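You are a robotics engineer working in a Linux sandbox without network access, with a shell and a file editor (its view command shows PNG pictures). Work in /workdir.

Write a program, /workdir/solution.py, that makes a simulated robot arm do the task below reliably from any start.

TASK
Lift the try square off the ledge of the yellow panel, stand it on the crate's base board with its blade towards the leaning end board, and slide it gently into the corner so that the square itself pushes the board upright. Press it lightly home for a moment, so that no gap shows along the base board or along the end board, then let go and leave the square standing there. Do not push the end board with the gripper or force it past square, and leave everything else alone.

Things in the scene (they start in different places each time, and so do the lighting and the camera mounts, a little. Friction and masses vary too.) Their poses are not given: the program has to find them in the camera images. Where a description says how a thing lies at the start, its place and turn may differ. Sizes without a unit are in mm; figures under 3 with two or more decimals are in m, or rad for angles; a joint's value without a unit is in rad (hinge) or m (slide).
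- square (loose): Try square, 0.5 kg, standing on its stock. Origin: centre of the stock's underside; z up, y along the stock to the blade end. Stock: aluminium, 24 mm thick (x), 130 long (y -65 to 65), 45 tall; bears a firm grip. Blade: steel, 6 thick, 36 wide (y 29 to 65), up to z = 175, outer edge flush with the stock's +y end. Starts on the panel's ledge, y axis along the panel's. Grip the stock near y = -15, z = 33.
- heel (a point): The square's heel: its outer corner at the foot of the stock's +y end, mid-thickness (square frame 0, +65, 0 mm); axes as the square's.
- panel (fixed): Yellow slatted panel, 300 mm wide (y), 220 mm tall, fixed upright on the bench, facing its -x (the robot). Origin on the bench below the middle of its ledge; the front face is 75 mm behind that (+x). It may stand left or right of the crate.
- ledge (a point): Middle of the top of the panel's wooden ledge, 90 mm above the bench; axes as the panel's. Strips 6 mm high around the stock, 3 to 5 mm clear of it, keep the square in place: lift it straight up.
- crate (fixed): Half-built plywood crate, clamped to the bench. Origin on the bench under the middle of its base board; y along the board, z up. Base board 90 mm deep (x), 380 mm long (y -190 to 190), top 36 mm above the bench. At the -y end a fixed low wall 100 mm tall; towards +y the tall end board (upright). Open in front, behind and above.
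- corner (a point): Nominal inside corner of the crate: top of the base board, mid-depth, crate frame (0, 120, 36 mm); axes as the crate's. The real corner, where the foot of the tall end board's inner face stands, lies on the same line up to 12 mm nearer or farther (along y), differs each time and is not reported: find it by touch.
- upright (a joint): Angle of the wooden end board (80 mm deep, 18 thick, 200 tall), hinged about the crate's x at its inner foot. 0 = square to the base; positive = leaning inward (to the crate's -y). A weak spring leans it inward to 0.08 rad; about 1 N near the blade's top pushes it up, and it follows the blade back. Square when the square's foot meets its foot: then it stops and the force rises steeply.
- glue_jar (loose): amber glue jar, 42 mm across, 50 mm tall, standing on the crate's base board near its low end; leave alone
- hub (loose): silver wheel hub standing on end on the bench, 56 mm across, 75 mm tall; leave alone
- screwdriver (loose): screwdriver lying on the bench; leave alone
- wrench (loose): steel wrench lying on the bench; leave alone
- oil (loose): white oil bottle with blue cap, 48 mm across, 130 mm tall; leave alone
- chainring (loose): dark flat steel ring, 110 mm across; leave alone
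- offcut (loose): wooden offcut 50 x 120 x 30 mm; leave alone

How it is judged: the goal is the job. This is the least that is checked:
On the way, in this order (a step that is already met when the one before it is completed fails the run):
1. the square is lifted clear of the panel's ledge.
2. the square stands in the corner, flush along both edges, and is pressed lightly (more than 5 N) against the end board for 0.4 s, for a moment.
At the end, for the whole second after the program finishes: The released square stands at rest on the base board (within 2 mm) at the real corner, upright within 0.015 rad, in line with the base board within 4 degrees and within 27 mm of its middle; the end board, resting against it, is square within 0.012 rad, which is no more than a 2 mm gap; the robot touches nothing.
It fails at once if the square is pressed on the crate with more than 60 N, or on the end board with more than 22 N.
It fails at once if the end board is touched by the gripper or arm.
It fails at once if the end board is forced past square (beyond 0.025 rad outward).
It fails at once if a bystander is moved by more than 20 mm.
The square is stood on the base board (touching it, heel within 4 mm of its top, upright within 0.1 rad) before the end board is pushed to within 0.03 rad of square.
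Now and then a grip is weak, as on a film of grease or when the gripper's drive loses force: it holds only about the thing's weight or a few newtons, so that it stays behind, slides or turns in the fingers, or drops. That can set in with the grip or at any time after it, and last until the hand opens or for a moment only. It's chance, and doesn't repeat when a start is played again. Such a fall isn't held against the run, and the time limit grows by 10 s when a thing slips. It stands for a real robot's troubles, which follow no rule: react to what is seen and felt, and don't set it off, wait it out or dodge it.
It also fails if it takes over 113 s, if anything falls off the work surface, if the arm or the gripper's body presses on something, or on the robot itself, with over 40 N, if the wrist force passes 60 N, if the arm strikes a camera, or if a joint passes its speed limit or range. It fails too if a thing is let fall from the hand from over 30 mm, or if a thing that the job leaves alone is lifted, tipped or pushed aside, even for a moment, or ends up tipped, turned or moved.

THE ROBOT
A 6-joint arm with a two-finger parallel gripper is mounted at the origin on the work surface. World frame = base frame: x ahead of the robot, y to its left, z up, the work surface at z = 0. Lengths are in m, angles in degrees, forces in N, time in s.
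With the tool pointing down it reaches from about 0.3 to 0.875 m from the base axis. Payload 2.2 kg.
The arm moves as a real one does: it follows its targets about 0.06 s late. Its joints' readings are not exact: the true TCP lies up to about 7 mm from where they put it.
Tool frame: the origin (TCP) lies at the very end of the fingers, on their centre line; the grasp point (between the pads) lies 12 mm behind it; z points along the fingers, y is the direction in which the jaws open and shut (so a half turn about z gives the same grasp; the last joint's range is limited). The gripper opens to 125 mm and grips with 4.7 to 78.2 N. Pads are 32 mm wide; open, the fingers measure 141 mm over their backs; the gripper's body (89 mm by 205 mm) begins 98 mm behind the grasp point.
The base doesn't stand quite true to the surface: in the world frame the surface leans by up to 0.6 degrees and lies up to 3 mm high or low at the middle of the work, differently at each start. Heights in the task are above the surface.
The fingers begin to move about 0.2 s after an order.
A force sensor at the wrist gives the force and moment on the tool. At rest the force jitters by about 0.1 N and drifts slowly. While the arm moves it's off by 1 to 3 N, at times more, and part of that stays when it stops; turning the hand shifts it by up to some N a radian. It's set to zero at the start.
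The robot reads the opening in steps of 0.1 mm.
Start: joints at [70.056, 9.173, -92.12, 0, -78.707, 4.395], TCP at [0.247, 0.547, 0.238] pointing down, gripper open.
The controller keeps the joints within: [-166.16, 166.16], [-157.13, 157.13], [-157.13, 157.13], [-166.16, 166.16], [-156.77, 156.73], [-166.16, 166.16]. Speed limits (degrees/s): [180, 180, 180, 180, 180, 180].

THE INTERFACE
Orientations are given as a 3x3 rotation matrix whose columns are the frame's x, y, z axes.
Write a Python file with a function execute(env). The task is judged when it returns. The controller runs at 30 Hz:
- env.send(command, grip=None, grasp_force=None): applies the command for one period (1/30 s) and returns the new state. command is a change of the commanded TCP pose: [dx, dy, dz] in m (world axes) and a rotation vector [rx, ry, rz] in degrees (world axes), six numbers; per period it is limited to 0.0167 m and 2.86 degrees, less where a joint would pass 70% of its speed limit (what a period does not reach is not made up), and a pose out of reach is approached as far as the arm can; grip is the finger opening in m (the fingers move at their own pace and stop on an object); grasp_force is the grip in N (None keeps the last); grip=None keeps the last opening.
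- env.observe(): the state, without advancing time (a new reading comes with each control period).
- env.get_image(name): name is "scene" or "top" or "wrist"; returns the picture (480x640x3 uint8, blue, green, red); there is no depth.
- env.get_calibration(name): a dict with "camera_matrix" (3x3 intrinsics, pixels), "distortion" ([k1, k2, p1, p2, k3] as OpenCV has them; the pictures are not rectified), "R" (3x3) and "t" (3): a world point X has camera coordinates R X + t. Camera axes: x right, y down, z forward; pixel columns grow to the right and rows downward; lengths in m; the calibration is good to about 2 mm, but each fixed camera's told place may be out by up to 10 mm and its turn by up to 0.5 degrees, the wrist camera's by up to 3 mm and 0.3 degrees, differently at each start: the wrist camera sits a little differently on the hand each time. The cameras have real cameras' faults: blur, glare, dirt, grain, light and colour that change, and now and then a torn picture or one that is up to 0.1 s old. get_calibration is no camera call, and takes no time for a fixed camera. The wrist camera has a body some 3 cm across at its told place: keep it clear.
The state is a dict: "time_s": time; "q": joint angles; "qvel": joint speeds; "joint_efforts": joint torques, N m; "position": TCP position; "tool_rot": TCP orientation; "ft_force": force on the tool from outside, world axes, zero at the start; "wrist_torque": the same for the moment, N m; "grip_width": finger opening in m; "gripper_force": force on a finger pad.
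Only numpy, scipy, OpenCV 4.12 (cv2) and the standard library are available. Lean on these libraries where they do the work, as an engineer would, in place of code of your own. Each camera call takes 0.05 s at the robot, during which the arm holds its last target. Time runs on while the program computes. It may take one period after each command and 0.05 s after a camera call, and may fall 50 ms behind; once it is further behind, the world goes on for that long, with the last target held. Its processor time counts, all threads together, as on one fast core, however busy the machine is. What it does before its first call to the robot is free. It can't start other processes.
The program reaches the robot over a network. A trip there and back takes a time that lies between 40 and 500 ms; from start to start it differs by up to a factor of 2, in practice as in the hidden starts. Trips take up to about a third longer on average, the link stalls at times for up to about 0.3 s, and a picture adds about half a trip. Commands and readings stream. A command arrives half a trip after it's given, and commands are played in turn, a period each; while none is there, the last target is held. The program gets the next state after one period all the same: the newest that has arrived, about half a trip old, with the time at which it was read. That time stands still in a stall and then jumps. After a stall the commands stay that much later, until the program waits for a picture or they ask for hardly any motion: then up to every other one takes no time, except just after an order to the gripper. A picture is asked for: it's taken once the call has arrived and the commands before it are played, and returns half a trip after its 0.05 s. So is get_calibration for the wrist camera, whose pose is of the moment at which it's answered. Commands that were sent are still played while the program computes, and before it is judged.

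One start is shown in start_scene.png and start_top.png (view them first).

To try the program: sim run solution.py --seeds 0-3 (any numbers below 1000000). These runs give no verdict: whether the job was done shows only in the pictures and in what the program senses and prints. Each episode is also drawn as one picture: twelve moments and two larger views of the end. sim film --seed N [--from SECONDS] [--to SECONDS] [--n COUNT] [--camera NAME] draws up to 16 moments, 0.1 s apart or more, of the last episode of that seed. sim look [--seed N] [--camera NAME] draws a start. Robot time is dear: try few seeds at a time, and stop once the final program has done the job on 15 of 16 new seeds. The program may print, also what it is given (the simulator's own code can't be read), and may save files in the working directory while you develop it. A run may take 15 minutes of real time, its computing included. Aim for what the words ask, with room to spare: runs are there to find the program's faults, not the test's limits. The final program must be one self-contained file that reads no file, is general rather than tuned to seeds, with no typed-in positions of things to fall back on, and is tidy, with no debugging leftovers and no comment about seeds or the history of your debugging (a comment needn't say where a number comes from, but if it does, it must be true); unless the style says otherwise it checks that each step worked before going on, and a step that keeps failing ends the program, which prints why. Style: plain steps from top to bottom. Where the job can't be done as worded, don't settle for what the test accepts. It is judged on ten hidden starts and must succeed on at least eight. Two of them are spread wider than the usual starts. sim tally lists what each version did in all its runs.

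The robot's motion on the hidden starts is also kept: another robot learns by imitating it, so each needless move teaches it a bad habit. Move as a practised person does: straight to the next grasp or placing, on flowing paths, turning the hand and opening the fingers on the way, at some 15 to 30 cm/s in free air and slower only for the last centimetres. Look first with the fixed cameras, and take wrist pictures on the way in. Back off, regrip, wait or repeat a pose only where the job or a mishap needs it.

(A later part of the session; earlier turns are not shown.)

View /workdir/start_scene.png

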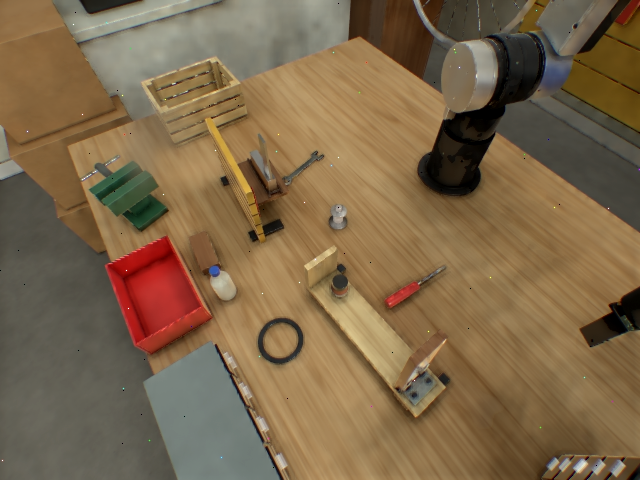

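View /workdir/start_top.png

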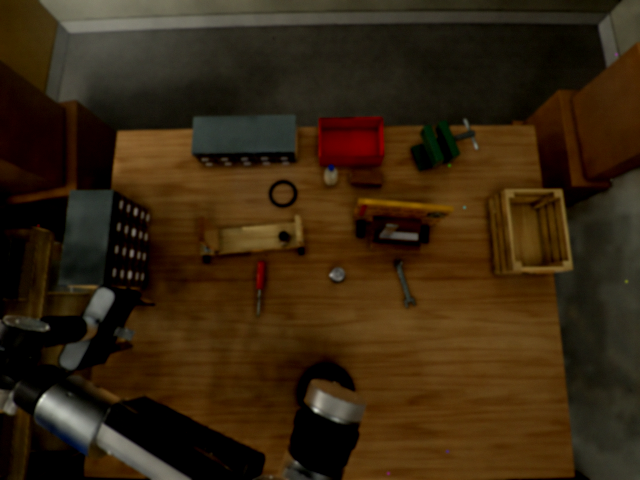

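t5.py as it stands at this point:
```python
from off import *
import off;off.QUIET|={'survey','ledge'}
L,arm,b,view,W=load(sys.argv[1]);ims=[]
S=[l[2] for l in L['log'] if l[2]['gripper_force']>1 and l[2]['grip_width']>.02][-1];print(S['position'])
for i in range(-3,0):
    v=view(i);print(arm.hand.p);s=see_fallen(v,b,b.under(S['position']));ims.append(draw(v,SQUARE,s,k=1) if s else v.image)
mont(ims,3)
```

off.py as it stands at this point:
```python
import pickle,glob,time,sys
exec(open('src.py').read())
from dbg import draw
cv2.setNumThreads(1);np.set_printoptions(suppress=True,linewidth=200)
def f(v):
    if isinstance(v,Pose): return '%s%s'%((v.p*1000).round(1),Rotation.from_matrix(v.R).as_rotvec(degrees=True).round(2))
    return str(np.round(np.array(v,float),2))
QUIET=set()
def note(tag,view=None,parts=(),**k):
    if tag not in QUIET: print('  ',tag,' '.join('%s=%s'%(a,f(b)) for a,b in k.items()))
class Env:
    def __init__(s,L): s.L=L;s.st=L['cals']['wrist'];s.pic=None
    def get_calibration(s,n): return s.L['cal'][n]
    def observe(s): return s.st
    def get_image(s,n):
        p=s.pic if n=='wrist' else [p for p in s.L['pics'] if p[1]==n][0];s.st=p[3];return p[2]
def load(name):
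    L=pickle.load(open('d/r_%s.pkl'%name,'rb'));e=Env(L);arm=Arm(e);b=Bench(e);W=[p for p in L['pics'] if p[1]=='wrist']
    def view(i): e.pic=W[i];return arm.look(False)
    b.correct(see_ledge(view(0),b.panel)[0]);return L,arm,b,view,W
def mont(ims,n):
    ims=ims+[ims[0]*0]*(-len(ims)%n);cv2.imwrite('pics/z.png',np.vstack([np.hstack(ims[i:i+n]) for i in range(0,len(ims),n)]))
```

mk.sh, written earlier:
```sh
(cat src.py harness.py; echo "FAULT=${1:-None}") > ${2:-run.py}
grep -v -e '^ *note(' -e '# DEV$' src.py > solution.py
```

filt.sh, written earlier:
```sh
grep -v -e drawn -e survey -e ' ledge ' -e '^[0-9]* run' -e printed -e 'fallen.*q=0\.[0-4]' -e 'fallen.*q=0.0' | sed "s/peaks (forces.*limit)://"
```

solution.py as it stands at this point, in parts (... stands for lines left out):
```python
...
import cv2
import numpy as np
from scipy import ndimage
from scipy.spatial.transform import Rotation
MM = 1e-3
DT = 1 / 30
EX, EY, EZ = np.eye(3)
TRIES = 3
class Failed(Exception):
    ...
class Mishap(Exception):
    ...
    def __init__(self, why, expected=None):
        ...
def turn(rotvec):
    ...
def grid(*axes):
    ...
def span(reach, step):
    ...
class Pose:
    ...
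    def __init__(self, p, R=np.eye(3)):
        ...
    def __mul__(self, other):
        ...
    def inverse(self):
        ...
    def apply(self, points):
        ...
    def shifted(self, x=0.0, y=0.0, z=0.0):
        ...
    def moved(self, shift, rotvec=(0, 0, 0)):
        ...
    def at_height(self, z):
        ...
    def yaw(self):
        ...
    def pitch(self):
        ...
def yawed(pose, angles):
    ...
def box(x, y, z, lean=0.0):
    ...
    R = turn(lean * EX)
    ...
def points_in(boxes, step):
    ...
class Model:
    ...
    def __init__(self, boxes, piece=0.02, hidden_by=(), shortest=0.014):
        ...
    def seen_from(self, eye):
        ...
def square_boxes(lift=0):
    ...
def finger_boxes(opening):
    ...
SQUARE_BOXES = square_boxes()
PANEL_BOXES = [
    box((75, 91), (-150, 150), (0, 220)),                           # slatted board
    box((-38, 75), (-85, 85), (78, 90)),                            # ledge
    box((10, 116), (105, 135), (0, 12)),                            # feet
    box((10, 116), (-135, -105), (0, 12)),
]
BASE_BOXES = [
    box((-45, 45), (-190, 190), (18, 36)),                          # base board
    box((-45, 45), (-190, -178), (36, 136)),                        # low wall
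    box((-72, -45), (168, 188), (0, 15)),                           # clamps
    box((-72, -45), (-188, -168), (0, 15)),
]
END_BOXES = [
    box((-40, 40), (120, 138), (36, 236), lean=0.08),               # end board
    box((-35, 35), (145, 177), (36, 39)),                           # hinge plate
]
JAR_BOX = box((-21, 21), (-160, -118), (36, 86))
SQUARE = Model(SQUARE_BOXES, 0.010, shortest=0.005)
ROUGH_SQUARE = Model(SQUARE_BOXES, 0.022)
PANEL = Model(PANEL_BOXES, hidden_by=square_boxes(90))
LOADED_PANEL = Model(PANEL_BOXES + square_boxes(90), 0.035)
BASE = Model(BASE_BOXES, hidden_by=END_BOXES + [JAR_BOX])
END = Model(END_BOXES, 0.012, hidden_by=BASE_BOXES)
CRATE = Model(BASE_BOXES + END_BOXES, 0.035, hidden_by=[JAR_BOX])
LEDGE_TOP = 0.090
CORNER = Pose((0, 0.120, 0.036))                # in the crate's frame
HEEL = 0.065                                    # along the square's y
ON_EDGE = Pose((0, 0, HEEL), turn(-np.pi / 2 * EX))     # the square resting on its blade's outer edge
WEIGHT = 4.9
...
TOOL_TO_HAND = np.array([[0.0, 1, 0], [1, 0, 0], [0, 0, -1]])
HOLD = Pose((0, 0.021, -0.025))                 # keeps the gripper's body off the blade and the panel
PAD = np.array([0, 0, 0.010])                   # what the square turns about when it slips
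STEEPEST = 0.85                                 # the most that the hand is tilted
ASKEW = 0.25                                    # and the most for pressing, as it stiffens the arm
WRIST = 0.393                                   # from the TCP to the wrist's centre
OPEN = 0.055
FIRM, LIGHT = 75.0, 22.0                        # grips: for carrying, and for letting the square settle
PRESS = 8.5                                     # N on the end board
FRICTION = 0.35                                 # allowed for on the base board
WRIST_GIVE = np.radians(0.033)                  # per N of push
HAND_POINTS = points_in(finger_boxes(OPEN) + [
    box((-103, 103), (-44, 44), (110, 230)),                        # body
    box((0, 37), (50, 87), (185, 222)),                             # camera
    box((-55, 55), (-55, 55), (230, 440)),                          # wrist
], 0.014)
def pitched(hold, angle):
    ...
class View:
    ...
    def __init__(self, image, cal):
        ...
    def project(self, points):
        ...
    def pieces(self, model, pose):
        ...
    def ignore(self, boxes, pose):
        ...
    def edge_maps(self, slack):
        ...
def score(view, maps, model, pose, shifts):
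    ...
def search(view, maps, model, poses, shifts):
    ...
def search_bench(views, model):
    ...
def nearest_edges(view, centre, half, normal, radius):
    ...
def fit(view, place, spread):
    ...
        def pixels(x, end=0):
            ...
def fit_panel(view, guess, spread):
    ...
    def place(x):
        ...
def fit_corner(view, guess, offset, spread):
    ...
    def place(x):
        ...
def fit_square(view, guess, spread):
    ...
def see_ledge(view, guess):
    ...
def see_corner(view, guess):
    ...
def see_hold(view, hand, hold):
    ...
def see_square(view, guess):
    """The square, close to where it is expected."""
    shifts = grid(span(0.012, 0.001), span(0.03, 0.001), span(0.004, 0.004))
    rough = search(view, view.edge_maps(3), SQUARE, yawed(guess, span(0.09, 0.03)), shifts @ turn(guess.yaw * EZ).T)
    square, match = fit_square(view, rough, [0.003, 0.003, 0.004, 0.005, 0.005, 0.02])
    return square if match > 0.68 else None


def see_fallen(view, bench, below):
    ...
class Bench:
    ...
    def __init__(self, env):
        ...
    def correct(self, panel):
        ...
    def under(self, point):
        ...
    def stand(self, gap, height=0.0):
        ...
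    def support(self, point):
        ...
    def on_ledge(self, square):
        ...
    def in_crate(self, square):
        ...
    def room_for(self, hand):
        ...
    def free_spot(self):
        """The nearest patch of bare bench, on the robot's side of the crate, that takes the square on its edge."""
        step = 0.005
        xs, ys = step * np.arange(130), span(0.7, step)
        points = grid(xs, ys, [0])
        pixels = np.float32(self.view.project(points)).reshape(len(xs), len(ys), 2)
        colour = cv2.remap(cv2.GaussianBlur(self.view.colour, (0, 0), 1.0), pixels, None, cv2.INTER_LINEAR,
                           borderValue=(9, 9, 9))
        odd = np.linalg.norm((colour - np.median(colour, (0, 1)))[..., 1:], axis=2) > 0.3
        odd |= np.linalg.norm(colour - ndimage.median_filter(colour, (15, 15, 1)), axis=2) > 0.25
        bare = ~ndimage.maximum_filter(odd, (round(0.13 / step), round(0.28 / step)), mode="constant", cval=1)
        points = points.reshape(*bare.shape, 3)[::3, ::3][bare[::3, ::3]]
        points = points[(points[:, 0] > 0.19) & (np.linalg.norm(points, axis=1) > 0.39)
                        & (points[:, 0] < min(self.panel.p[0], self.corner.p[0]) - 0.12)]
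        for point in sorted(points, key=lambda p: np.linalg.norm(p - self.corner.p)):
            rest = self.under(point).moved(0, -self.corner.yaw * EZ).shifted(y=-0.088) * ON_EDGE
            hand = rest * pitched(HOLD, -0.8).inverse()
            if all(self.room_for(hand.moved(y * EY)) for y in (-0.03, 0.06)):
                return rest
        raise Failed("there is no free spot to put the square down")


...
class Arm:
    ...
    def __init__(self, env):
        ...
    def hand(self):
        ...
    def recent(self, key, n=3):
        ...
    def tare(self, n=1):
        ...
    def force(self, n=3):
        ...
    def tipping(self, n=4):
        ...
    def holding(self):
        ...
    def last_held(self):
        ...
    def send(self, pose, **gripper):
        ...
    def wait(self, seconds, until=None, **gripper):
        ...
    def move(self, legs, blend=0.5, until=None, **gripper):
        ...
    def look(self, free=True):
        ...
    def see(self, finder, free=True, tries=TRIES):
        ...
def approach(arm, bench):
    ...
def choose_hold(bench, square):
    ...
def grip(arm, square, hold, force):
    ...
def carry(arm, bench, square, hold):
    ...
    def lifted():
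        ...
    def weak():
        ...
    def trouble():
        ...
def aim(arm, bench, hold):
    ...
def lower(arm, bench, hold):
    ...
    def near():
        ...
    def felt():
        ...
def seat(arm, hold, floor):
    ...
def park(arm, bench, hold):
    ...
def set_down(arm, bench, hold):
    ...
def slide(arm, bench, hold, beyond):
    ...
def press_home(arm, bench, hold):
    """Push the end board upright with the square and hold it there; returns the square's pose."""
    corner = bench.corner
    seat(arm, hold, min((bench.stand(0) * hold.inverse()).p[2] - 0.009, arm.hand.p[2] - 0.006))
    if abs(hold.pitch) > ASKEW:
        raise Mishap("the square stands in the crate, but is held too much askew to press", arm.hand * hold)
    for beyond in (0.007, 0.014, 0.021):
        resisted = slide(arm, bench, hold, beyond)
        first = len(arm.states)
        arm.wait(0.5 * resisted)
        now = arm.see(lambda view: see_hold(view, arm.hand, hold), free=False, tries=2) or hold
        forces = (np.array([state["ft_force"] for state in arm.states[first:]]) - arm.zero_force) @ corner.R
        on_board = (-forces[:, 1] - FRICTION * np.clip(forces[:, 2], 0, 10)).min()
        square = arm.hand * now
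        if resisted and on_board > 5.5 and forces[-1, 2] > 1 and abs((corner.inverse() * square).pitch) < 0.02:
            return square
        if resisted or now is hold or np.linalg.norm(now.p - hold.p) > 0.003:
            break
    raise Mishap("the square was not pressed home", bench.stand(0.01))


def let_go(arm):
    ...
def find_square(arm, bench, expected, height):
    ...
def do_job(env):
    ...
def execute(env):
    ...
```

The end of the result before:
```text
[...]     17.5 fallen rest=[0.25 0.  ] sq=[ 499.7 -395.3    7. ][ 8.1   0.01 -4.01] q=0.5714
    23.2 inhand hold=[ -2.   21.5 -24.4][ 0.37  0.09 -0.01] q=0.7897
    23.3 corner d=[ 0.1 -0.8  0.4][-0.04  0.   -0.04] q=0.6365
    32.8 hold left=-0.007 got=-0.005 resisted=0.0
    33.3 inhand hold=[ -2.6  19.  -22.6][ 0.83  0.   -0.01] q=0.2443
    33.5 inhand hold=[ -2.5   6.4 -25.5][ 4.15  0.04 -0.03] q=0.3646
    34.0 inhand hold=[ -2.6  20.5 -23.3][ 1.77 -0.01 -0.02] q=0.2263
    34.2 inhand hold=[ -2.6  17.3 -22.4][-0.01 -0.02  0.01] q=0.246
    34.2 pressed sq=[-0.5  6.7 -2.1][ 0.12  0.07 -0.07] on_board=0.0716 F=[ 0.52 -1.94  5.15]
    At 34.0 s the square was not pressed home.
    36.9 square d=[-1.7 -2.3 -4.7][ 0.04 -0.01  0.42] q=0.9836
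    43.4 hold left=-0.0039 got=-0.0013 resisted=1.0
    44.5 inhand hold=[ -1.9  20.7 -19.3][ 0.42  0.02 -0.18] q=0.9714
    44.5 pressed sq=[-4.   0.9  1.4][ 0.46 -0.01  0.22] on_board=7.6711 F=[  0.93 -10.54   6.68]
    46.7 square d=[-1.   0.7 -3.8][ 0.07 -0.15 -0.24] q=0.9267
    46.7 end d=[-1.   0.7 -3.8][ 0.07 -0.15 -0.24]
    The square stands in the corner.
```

```bash
cd /workdir; OMP_NUM_THREADS=1 python3 t5.py 8ff2_1 | grep -v 'q=0.[0-2]'; cp pics/z.png pics/z2.png
cat > t6.py <<'E'
from off import *
import off;off.QUIET|={'survey','ledge'}
ims=[]
for n in sorted({f[4:8] for f in glob.glob('d/r_*')}):
    L,arm,b,view,W=load(n+'_0');t=time.process_time()
    try: R=b.free_spot();print(n,b.corner.p.round(2),R.p.round(2),round(time.process_time()-t,2));ok=1
    except Failed as e: print(n,b.corner.p.round(2),e,round(time.process_time()-t,2));ok=0
    im=cv2.resize(np.uint8(np.dstack([b.odd*255,b.bare*255,b.odd*255]))[::-1,::-1],None,fx=1.5,fy=1.5);cv2.putText(im,n+(' ok' if ok else ' NONE'),(5,20),0,.6,(255,255,255),2);ims.append(im)
mont(ims,4)
E
OMP_NUM_THREADS=1 python3 t6.py
```

View /workdir/pics/z2.png

View /workdir/pics/z.png

```text
[ 0.4176964  -0.05839179  0.22349895]
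[ 0.43327453 -0.03135938  0.28740857]
   fallen rest=[0. 0.] sq=[385.  -44.2  -1.4][  0.27   0.68 -20.66] q=0.43
   fallen rest=[-1.57  0.  ] sq=[445.7  -5.8  65.7][-79.15 -51.67  53.82] q=0.42
   fallen rest=[-0.25  0.  ] sq=[379.9 -62.3  17.5][ -9.64   2.85 -22.5 ] q=0.42
   fallen rest=[0.25 0.  ] sq=[390.4 -32.1  11.3][ 12.55  -2.11 -21.97] q=0.4
   fallen rest=[-1.82  0.  ] sq=[427.4   3.7 108.4][-94.13 -62.95  47.49] q=0.45
[ 0.38091679 -0.1405555   0.28756718]
   fallen rest=[0. 0.] sq=[379.9 -54.8   2.6][  0.32   0.85 -20.95] q=0.35
   fallen rest=[0.25 0.  ] sq=[384.8 -46.1  14.8][ 10.12  -1.03 -21.98] q=0.37
[0.3848684  0.08046761 0.28809232]
   fallen rest=[0. 0.] sq=[383.6  -0.7  -5.6][ 0.11  0.86 -0.67] q=0.33
   fallen rest=[-0.25  0.  ] sq=[381.5 -50.    9.8][-17.61   3.29 -15.78] q=0.34
0c1d [ 0.57 -0.14  0.03] [ 0.38 -0.49  0.06] 0.23
1474 [ 0.53 -0.01  0.03] [0.38 0.26 0.06] 0.24
1bee [ 0.46 -0.05  0.03] [ 0.3  -0.49  0.06] 0.33
2900 [ 0.42 -0.06  0.03] [ 0.29 -0.53  0.06] 0.24
2fe7 [ 0.48 -0.28  0.03] [ 0.26 -0.64  0.06] 0.42
318a [ 0.55 -0.03  0.03] [ 0.38 -0.49  0.06] 0.31
3d1d [0.47 0.39 0.03] [0.23 0.34 0.06] 0.32
44ec [ 0.46 -0.09  0.03] [ 0.3  -0.53  0.06] 0.25
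458c [0.47 0.48 0.03] [0.29 0.35 0.06] 0.33
5be1 [0.5  0.31 0.03] [0.29 0.29 0.06] 0.24
5c54 [ 0.48 -0.19  0.03] [ 0.26 -0.62  0.06] 0.42
5f30 [ 0.43 -0.18  0.03] [0.24 0.37 0.06] 0.37
633b [0.47 0.43 0.03] [0.21 0.37 0.06] 0.29
6c43 [0.62 0.26 0.03] [0.29 0.34 0.06] 0.43
6d5d [ 0.5  -0.22  0.03] [ 0.29 -0.56  0.06] 0.37
6e40 [0.48 0.44 0.03] there is no free spot to put the square down 0.39
6f81 [0.52 0.41 0.03] [0.31 0.34 0.05] 0.3
77e6 [ 0.49 -0.03  0.03] [ 0.3  -0.5   0.06] 0.33
7b5f [ 0.48 -0.23  0.03] [ 0.26 -0.64  0.06] 0.34
8555 [0.61 0.26 0.03] [0.39 0.31 0.06] 0.41
8bac [0.48 0.37 0.03] there is no free spot to put the square down 0.28
8ff2 [0.45 0.35 0.03] [0.21 0.31 0.06] 0.43
9623 [0.58 0.36 0.04] [0.39 0.31 0.06] 0.48
b0d1 [0.58 0.4  0.03] [ 0.3  -0.52  0.06] 0.28
bf1b [ 0.5  -0.19  0.03] [ 0.28 -0.56  0.06] 0.38
c7db [0.47 0.4  0.03] [0.24 0.32 0.06] 0.24
cabf [ 0.45 -0.05  0.04] [0.21 0.25 0.06] 0.31
ff85 [0.53 0.44 0.03] [ 0.35 -0.5   0.06] 0.56
```

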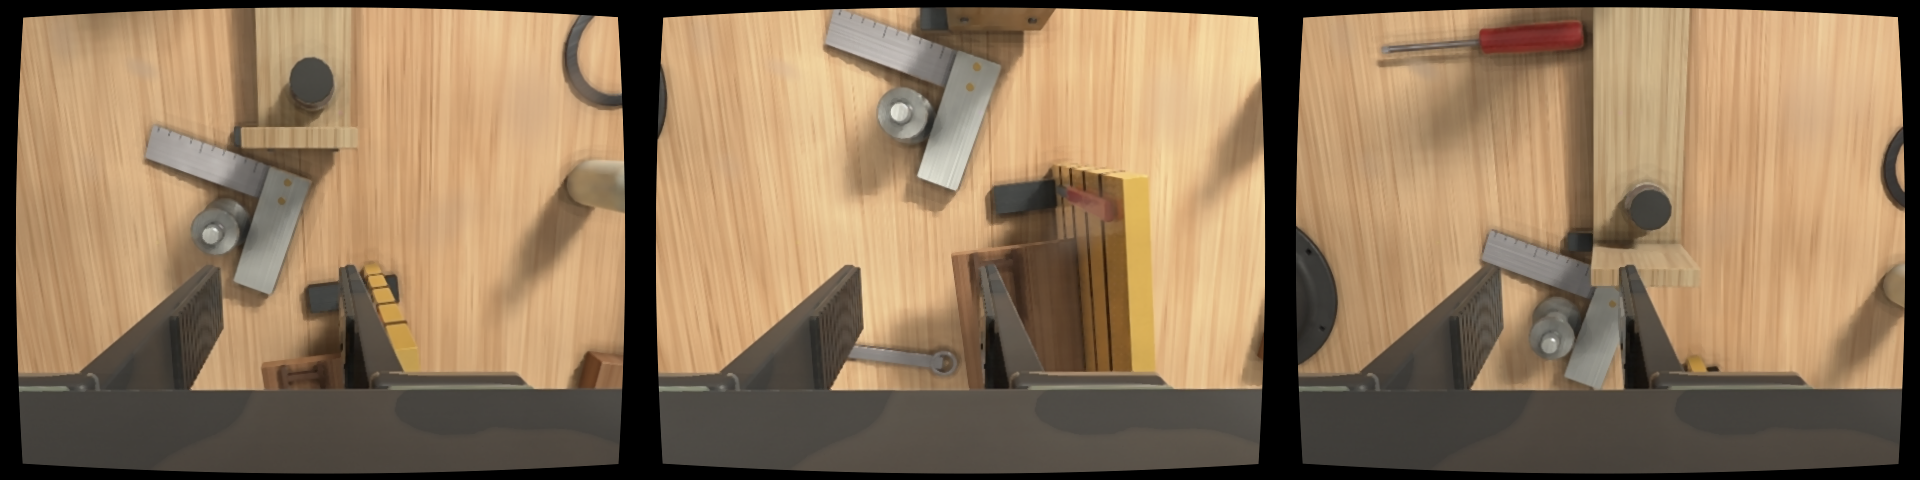

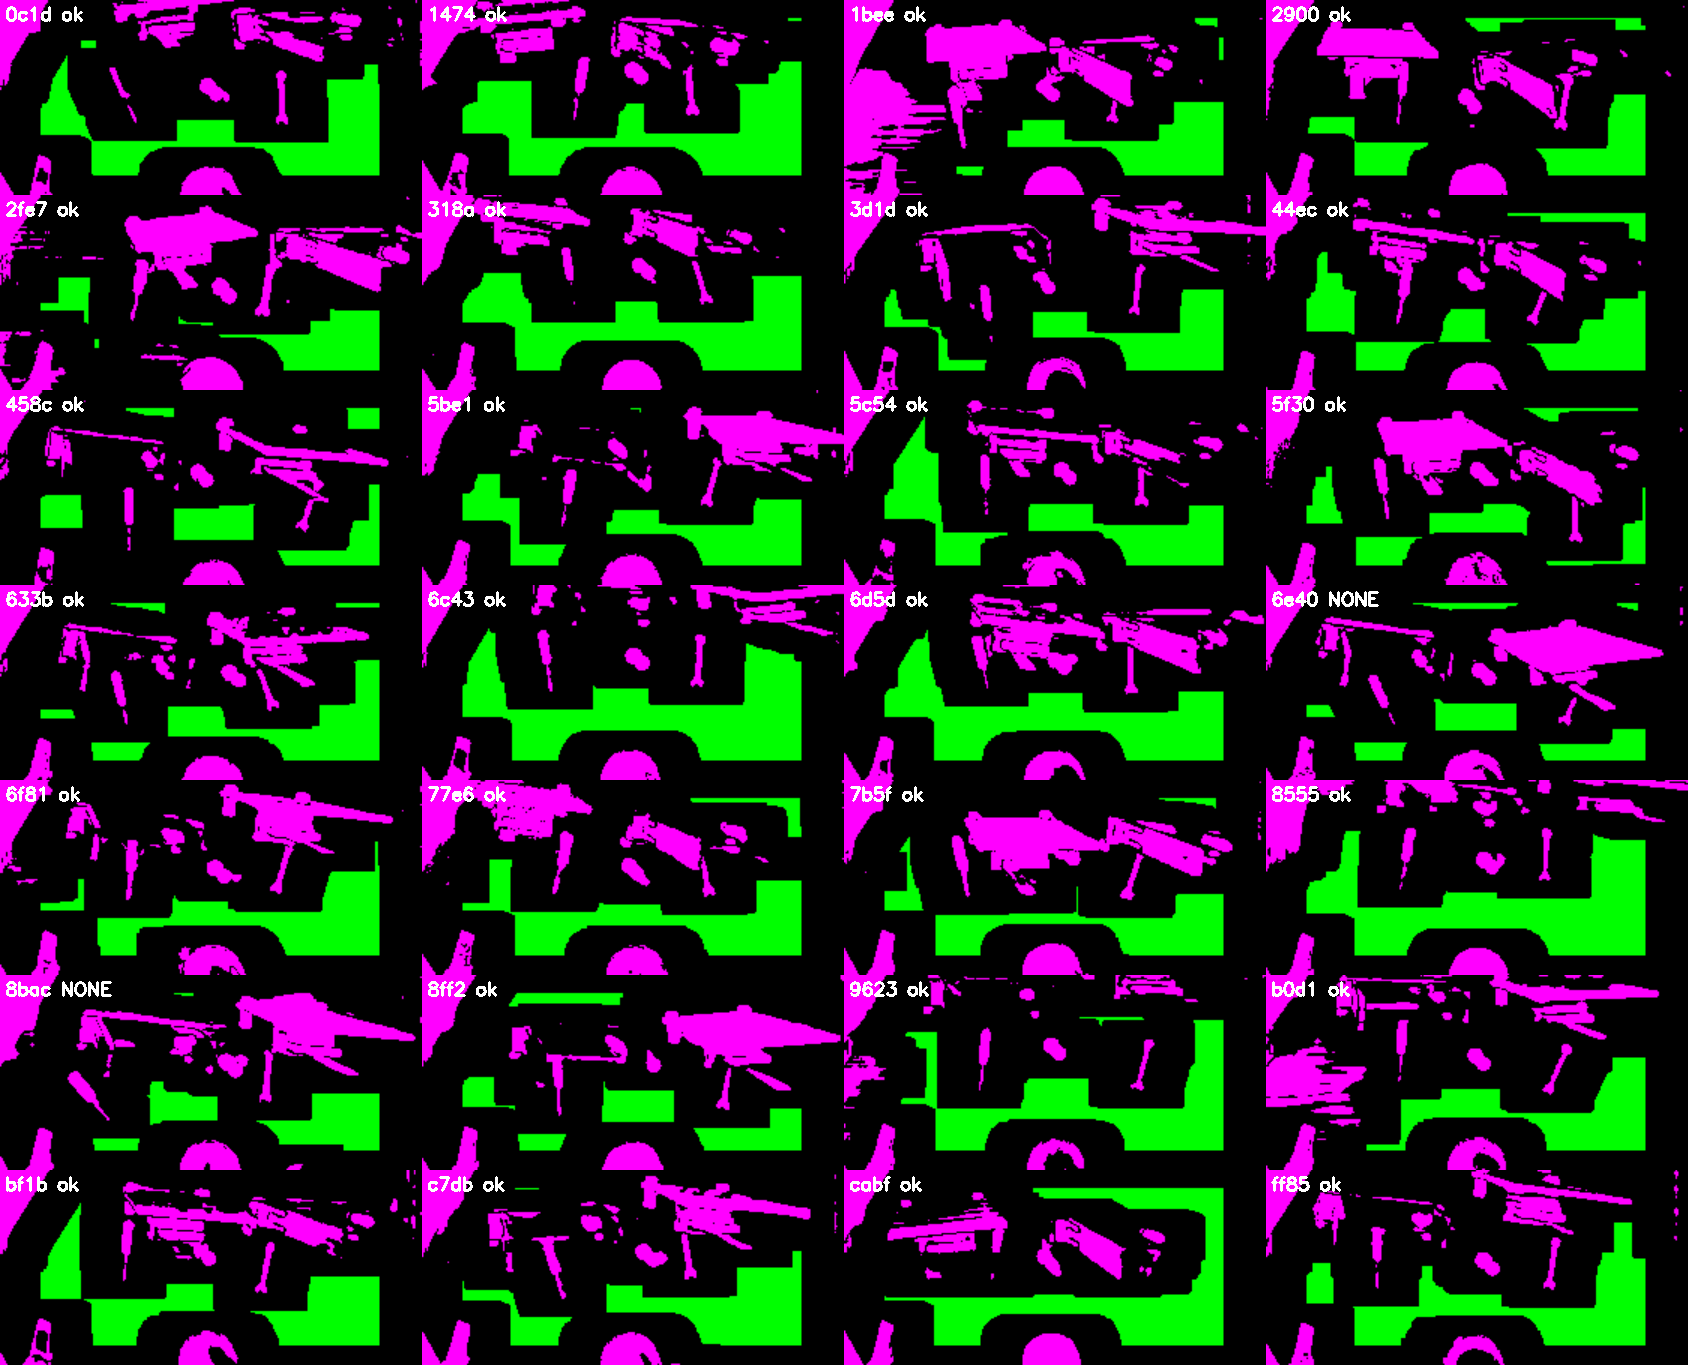

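```bash
cd /workdir; python3 - <<'E'
s=open('src.py').read()
def rep(a,b):
    global s
    assert s.count(a)==1,(s.count(a),a); s=s.replace(a,b)
rep("(round(0.13 / step), round(0.28 / step))","(round(0.11 / step), round(0.25 / step))")
rep("(-0.03, 0.06)):","(-0.02, 0.04)):")
rep('''< 0.02:
            return square''','''< 0.02:
            print(f"Pressed home with at least {on_board:.1f} N for {arm.states[-1]['time_s'] - arm.states[first]['time_s']:.1f} s.")
            return square''')
open('src.py','w').write(s)
E
OMP_NUM_THREADS=1 python3 t6.py | grep -c 'no free'; sh mk.sh; sim run run.py --seeds 100-105 | sh filt.sh
cat > st.py <<'E'
import pickle,glob,os,sys,numpy as np
for fn in sorted(glob.glob('d/r_*'),key=os.path.getmtime)[-int(sys.argv[1]):]:
    L=pickle.load(open(fn,'rb'));z=[p for p in L['pics'] if p[0]=='carry'][0][3]['ft_force']
    S=[l[2] for l in L['log'] if l[0] in('seat','slide')];f=np.array([s['ft_force'][2]-z[2] for s in S])
    print(fn,'dur %.1f'%(len(S)/30),f[::8].round(0).astype(int))
E
python3 st.py 6
```

```text
0
seed 100: ran (27.28 s, 1.04 s of it while the program computed)
   {'wrist_N': 12.42, 'joint_speed': 0.27}
    id 8e14_0
    12.9 inhand hold=[ -0.4  20.6 -24.7][ 0.03 -0.02 -0.03] q=0.8748
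    13.0 corner d=[-6.1 -8.   0.8][-0.05  0.03 -0.13] q=0.763
    22.5 hold left=-0.005 got=-0.0001 resisted=1.0
    23.5 inhand hold=[ -0.3  20.3 -24.6][-0.17  0.06 -0.11] q=0.9485
    23.5 pressed sq=[ 0.8 -0.2 -2.4][-0.33  0.15 -0.12] on_board=7.7751 F=[ -0.35 -11.45   9.51]
    Pressed home with at least 7.8 N for 1.0 s.
    25.8 square d=[-0.5  0.1 -2.3][-0.04  0.1  -0.22] q=0.9247
    25.8 end d=[-0.5  0.1 -2.3][-0.04  0.1  -0.22]
    The square stands in the corner.
seed 101: ran (31.97 s, 1.18 s of it while the program computed)
   {'wrist_N': 11.99, 'joint_speed': 0.26}
    id bd10_0
    10.4 inhand hold=[  0.1  19.8 -23.8][-0.14  0.04  0.02] q=0.8549
    10.5 corner d=[-0.5  1.6 -1.4][-0.05  0.    0.18] q=0.8834
    20.0 hold left=-0.0071 got=-0.003 resisted=0.0
    20.3 inhand hold=[  0.   17.  -22.3][0.3  0.03 0.09] q=0.9916
    20.4 pressed sq=[1.2 0.1 2.3][ 0.1  -0.07  0.06] on_board=5.5765 F=[-0.68 -8.67  8.83]
    At 20.3 s the square was not pressed home.
    22.8 square d=[ 1.3 10.6 -3.1][ 0.01 -0.08  0.13] q=1.0
    27.7 hold left=-0.0057 got=-0.0005 resisted=1.0
    28.6 inhand hold=[ -0.1  20.8 -19.6][0.32 0.07 0.1 ] q=0.9607
    28.6 pressed sq=[1.2 0.2 2.2][ 0.18 -0.01  0.3 ] on_board=7.6854 F=[ -1.75 -11.26   8.76]
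    Pressed home with at least 7.7 N for 0.8 s.
    30.6 square d=[ 0.6  0.1 -2.7][ 0.01 -0.09  0.24] q=0.8693
    30.6 end d=[ 0.6  0.1 -2.7][ 0.01 -0.09  0.24]
    The square stands in the corner.
seed 102: ran (27.06 s, 1.74 s of it while the program computed)
   {'wrist_N': 14.64, 'joint_speed': 0.28}
    id 5f78_0
    12.2 inhand hold=[ -0.6  21.2 -23.9][ 0.08 -0.08  0.12] q=0.7784
    12.4 inhand hold=[ -0.6  21.2 -23.9][ 0.08 -0.08  0.11] q=0.7784
    12.4 corner d=[-2.1  5.9  0.3][-0.02  0.   -0.15] q=0.8911
    13.2 inhand hold=[ -0.5  21.9 -30. ][ 0.02  0.01 -0.01] q=0.522
    13.5 inhand hold=[ -0.4  17.9 -27.4][-4.59 -0.07  0.03] q=0.734
    13.6 corner d=[-0.6 -0.7  0.3][-0.04 -0.01  0.09] q=1.0
    14.7 inhand hold=[ -0.4  17.7 -27.5][-4.62 -0.09  0.01] q=0.7939
    14.8 corner d=[ 1.   1.3 -1.2][-0.    0.   -0.06] q=0.5674
    22.7 hold left=-0.0033 got=0.0017 resisted=1.0
    23.6 inhand hold=[ -0.4  17.4 -27.7][-4.76 -0.09 -0.06] q=0.8341
    23.6 pressed sq=[ 0.6 -2.   0.1][-0.29 -0.07  0.02] on_board=7.6637 F=[ -0.21 -11.5   12.84]
    Pressed home with at least 7.7 N for 0.9 s.
    25.7 square d=[-0.5 -0.1 -3.3][-0.06  0.03 -0.04] q=0.8645
    25.7 end d=[-0.5 -0.1 -3.3][-0.06  0.03 -0.04]
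    The square stands in the corner.
seed 103: ran (24.66 s, 1.27 s of it while the program computed)
   {'wrist_N': 10.25, 'joint_speed': 0.32}
    id 310c_0
    11.7 inhand hold=[  1.   20.  -23.7][ 0.01 -0.1   0.15] q=0.7601
    11.8 inhand hold=[  1.   20.1 -23.8][ 0.05 -0.09  0.15] q=0.7866
    11.8 corner d=[ 2.3 -2.2 -1.5][-0.05 -0.03  0.17] q=0.7838
    20.1 hold left=-0.0056 got=-0.0017 resisted=1.0
    21.0 inhand hold=[  1.2  19.8 -23.3][ 0.42 -0.06  0.  ] q=0.9954
    21.0 pressed sq=[0.5 1.3 2.9][ 0.3  -0.21 -0.07] on_board=7.6592 F=[-0.66 -9.97  5.69]
    Pressed home with at least 7.7 N for 0.9 s.
    23.2 square d=[-0.   0.1 -3.9][0.01 0.01 0.02] q=0.8162
    23.2 end d=[-0.   0.1 -3.9][0.01 0.01 0.02]
    The square stands in the corner.
seed 104: ran (23.32 s, 0.92 s of it while the program computed)
   {'wrist_N': 13.04, 'joint_speed': 0.3}
    id 7ad9_0
    11.4 inhand hold=[ -0.9  20.6 -26.3][ 0.62 -0.08  0.06] q=0.7727
    11.6 inhand hold=[ -0.9  20.6 -26.3][ 0.62 -0.08  0.06] q=0.7727
    11.6 corner d=[-4.7  0.6 -0.2][0.05 0.01 0.32] q=1.0
    19.1 hold left=-0.0038 got=0.0008 resisted=1.0
    20.0 inhand hold=[ -0.8  19.8 -26.1][0.18 0.04 0.03] q=0.9107
    20.0 pressed sq=[ 1.8 -1.7  2.9][0.06 0.   0.01] on_board=7.6832 F=[  2.43 -11.57  11.26]
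    Pressed home with at least 7.7 N for 0.8 s.
    21.9 square d=[-0.5  0.2 -2.4][0.03 0.08 0.09] q=0.8981
    21.9 end d=[-0.5  0.2 -2.4][0.03 0.08 0.09]
    The square stands in the corner.
seed 105: ran (26.72 s, 1.09 s of it while the program computed)
   {'wrist_N': 11.25, 'joint_speed': 0.36}
    id e57e_0
    12.7 inhand hold=[  1.6  21.4 -29.1][0.18 0.1  0.1 ] q=0.7033
    13.0 inhand hold=[  1.6  21.5 -29.2][0.23 0.09 0.09] q=0.7032
    13.0 corner d=[-3.2 -7.5 -1.9][0.06 0.03 0.03] q=0.6533
    22.2 hold left=-0.0035 got=0.0009 resisted=1.0
    23.3 inhand hold=[  2.1  20.8 -29.4][-0.13  0.18  0.16] q=0.9864
    23.3 pressed sq=[ 0.9 -1.4 -1.8][-0.14  0.22  0.11] on_board=7.4718 F=[  0.22 -10.91   9.52]
    Pressed home with at least 7.5 N for 1.0 s.
    25.3 square d=[-0.   0.7 -2.5][-0.02 -0.    0.22] q=0.9849
    25.3 end d=[-0.   0.7 -2.5][-0.02 -0.    0.22]
    The square stands in the corner.
d/r_8e14_0.pkl dur 5.4 [ 6 13 15 14 13 11 10  9  9  9  9  8  7  7  7  7  8  8  8  9  9]
d/r_310c_0.pkl dur 4.9 [ 5 10 12  8  7  7  7  6  7  7  7  8  8  9  9  9  9  8  6]
d/r_5f78_0.pkl dur 4.8 [ 5 14 14 10 11 10 11 11 10 11 10 10 10 11 12 13 13 12]
d/r_bd10_0.pkl dur 8.8 [ 6 11 10  8  8  9 10  5  3  1  0  0  0  0  0  3  6 10 11 11 11 11 11 10
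  5  5  9 12 12 11 10  9  8]
d/r_7ad9_0.pkl dur 4.8 [ 6 13 13 13 12 12 12 12 11 11 11 11 10  9 10 10 10 11]
d/r_e57e_0.pkl dur 5.4 [ 7 13 13 12 10  9  9  9  9 10  9  9  9  9  9  9  9  9  9  9  9]
```

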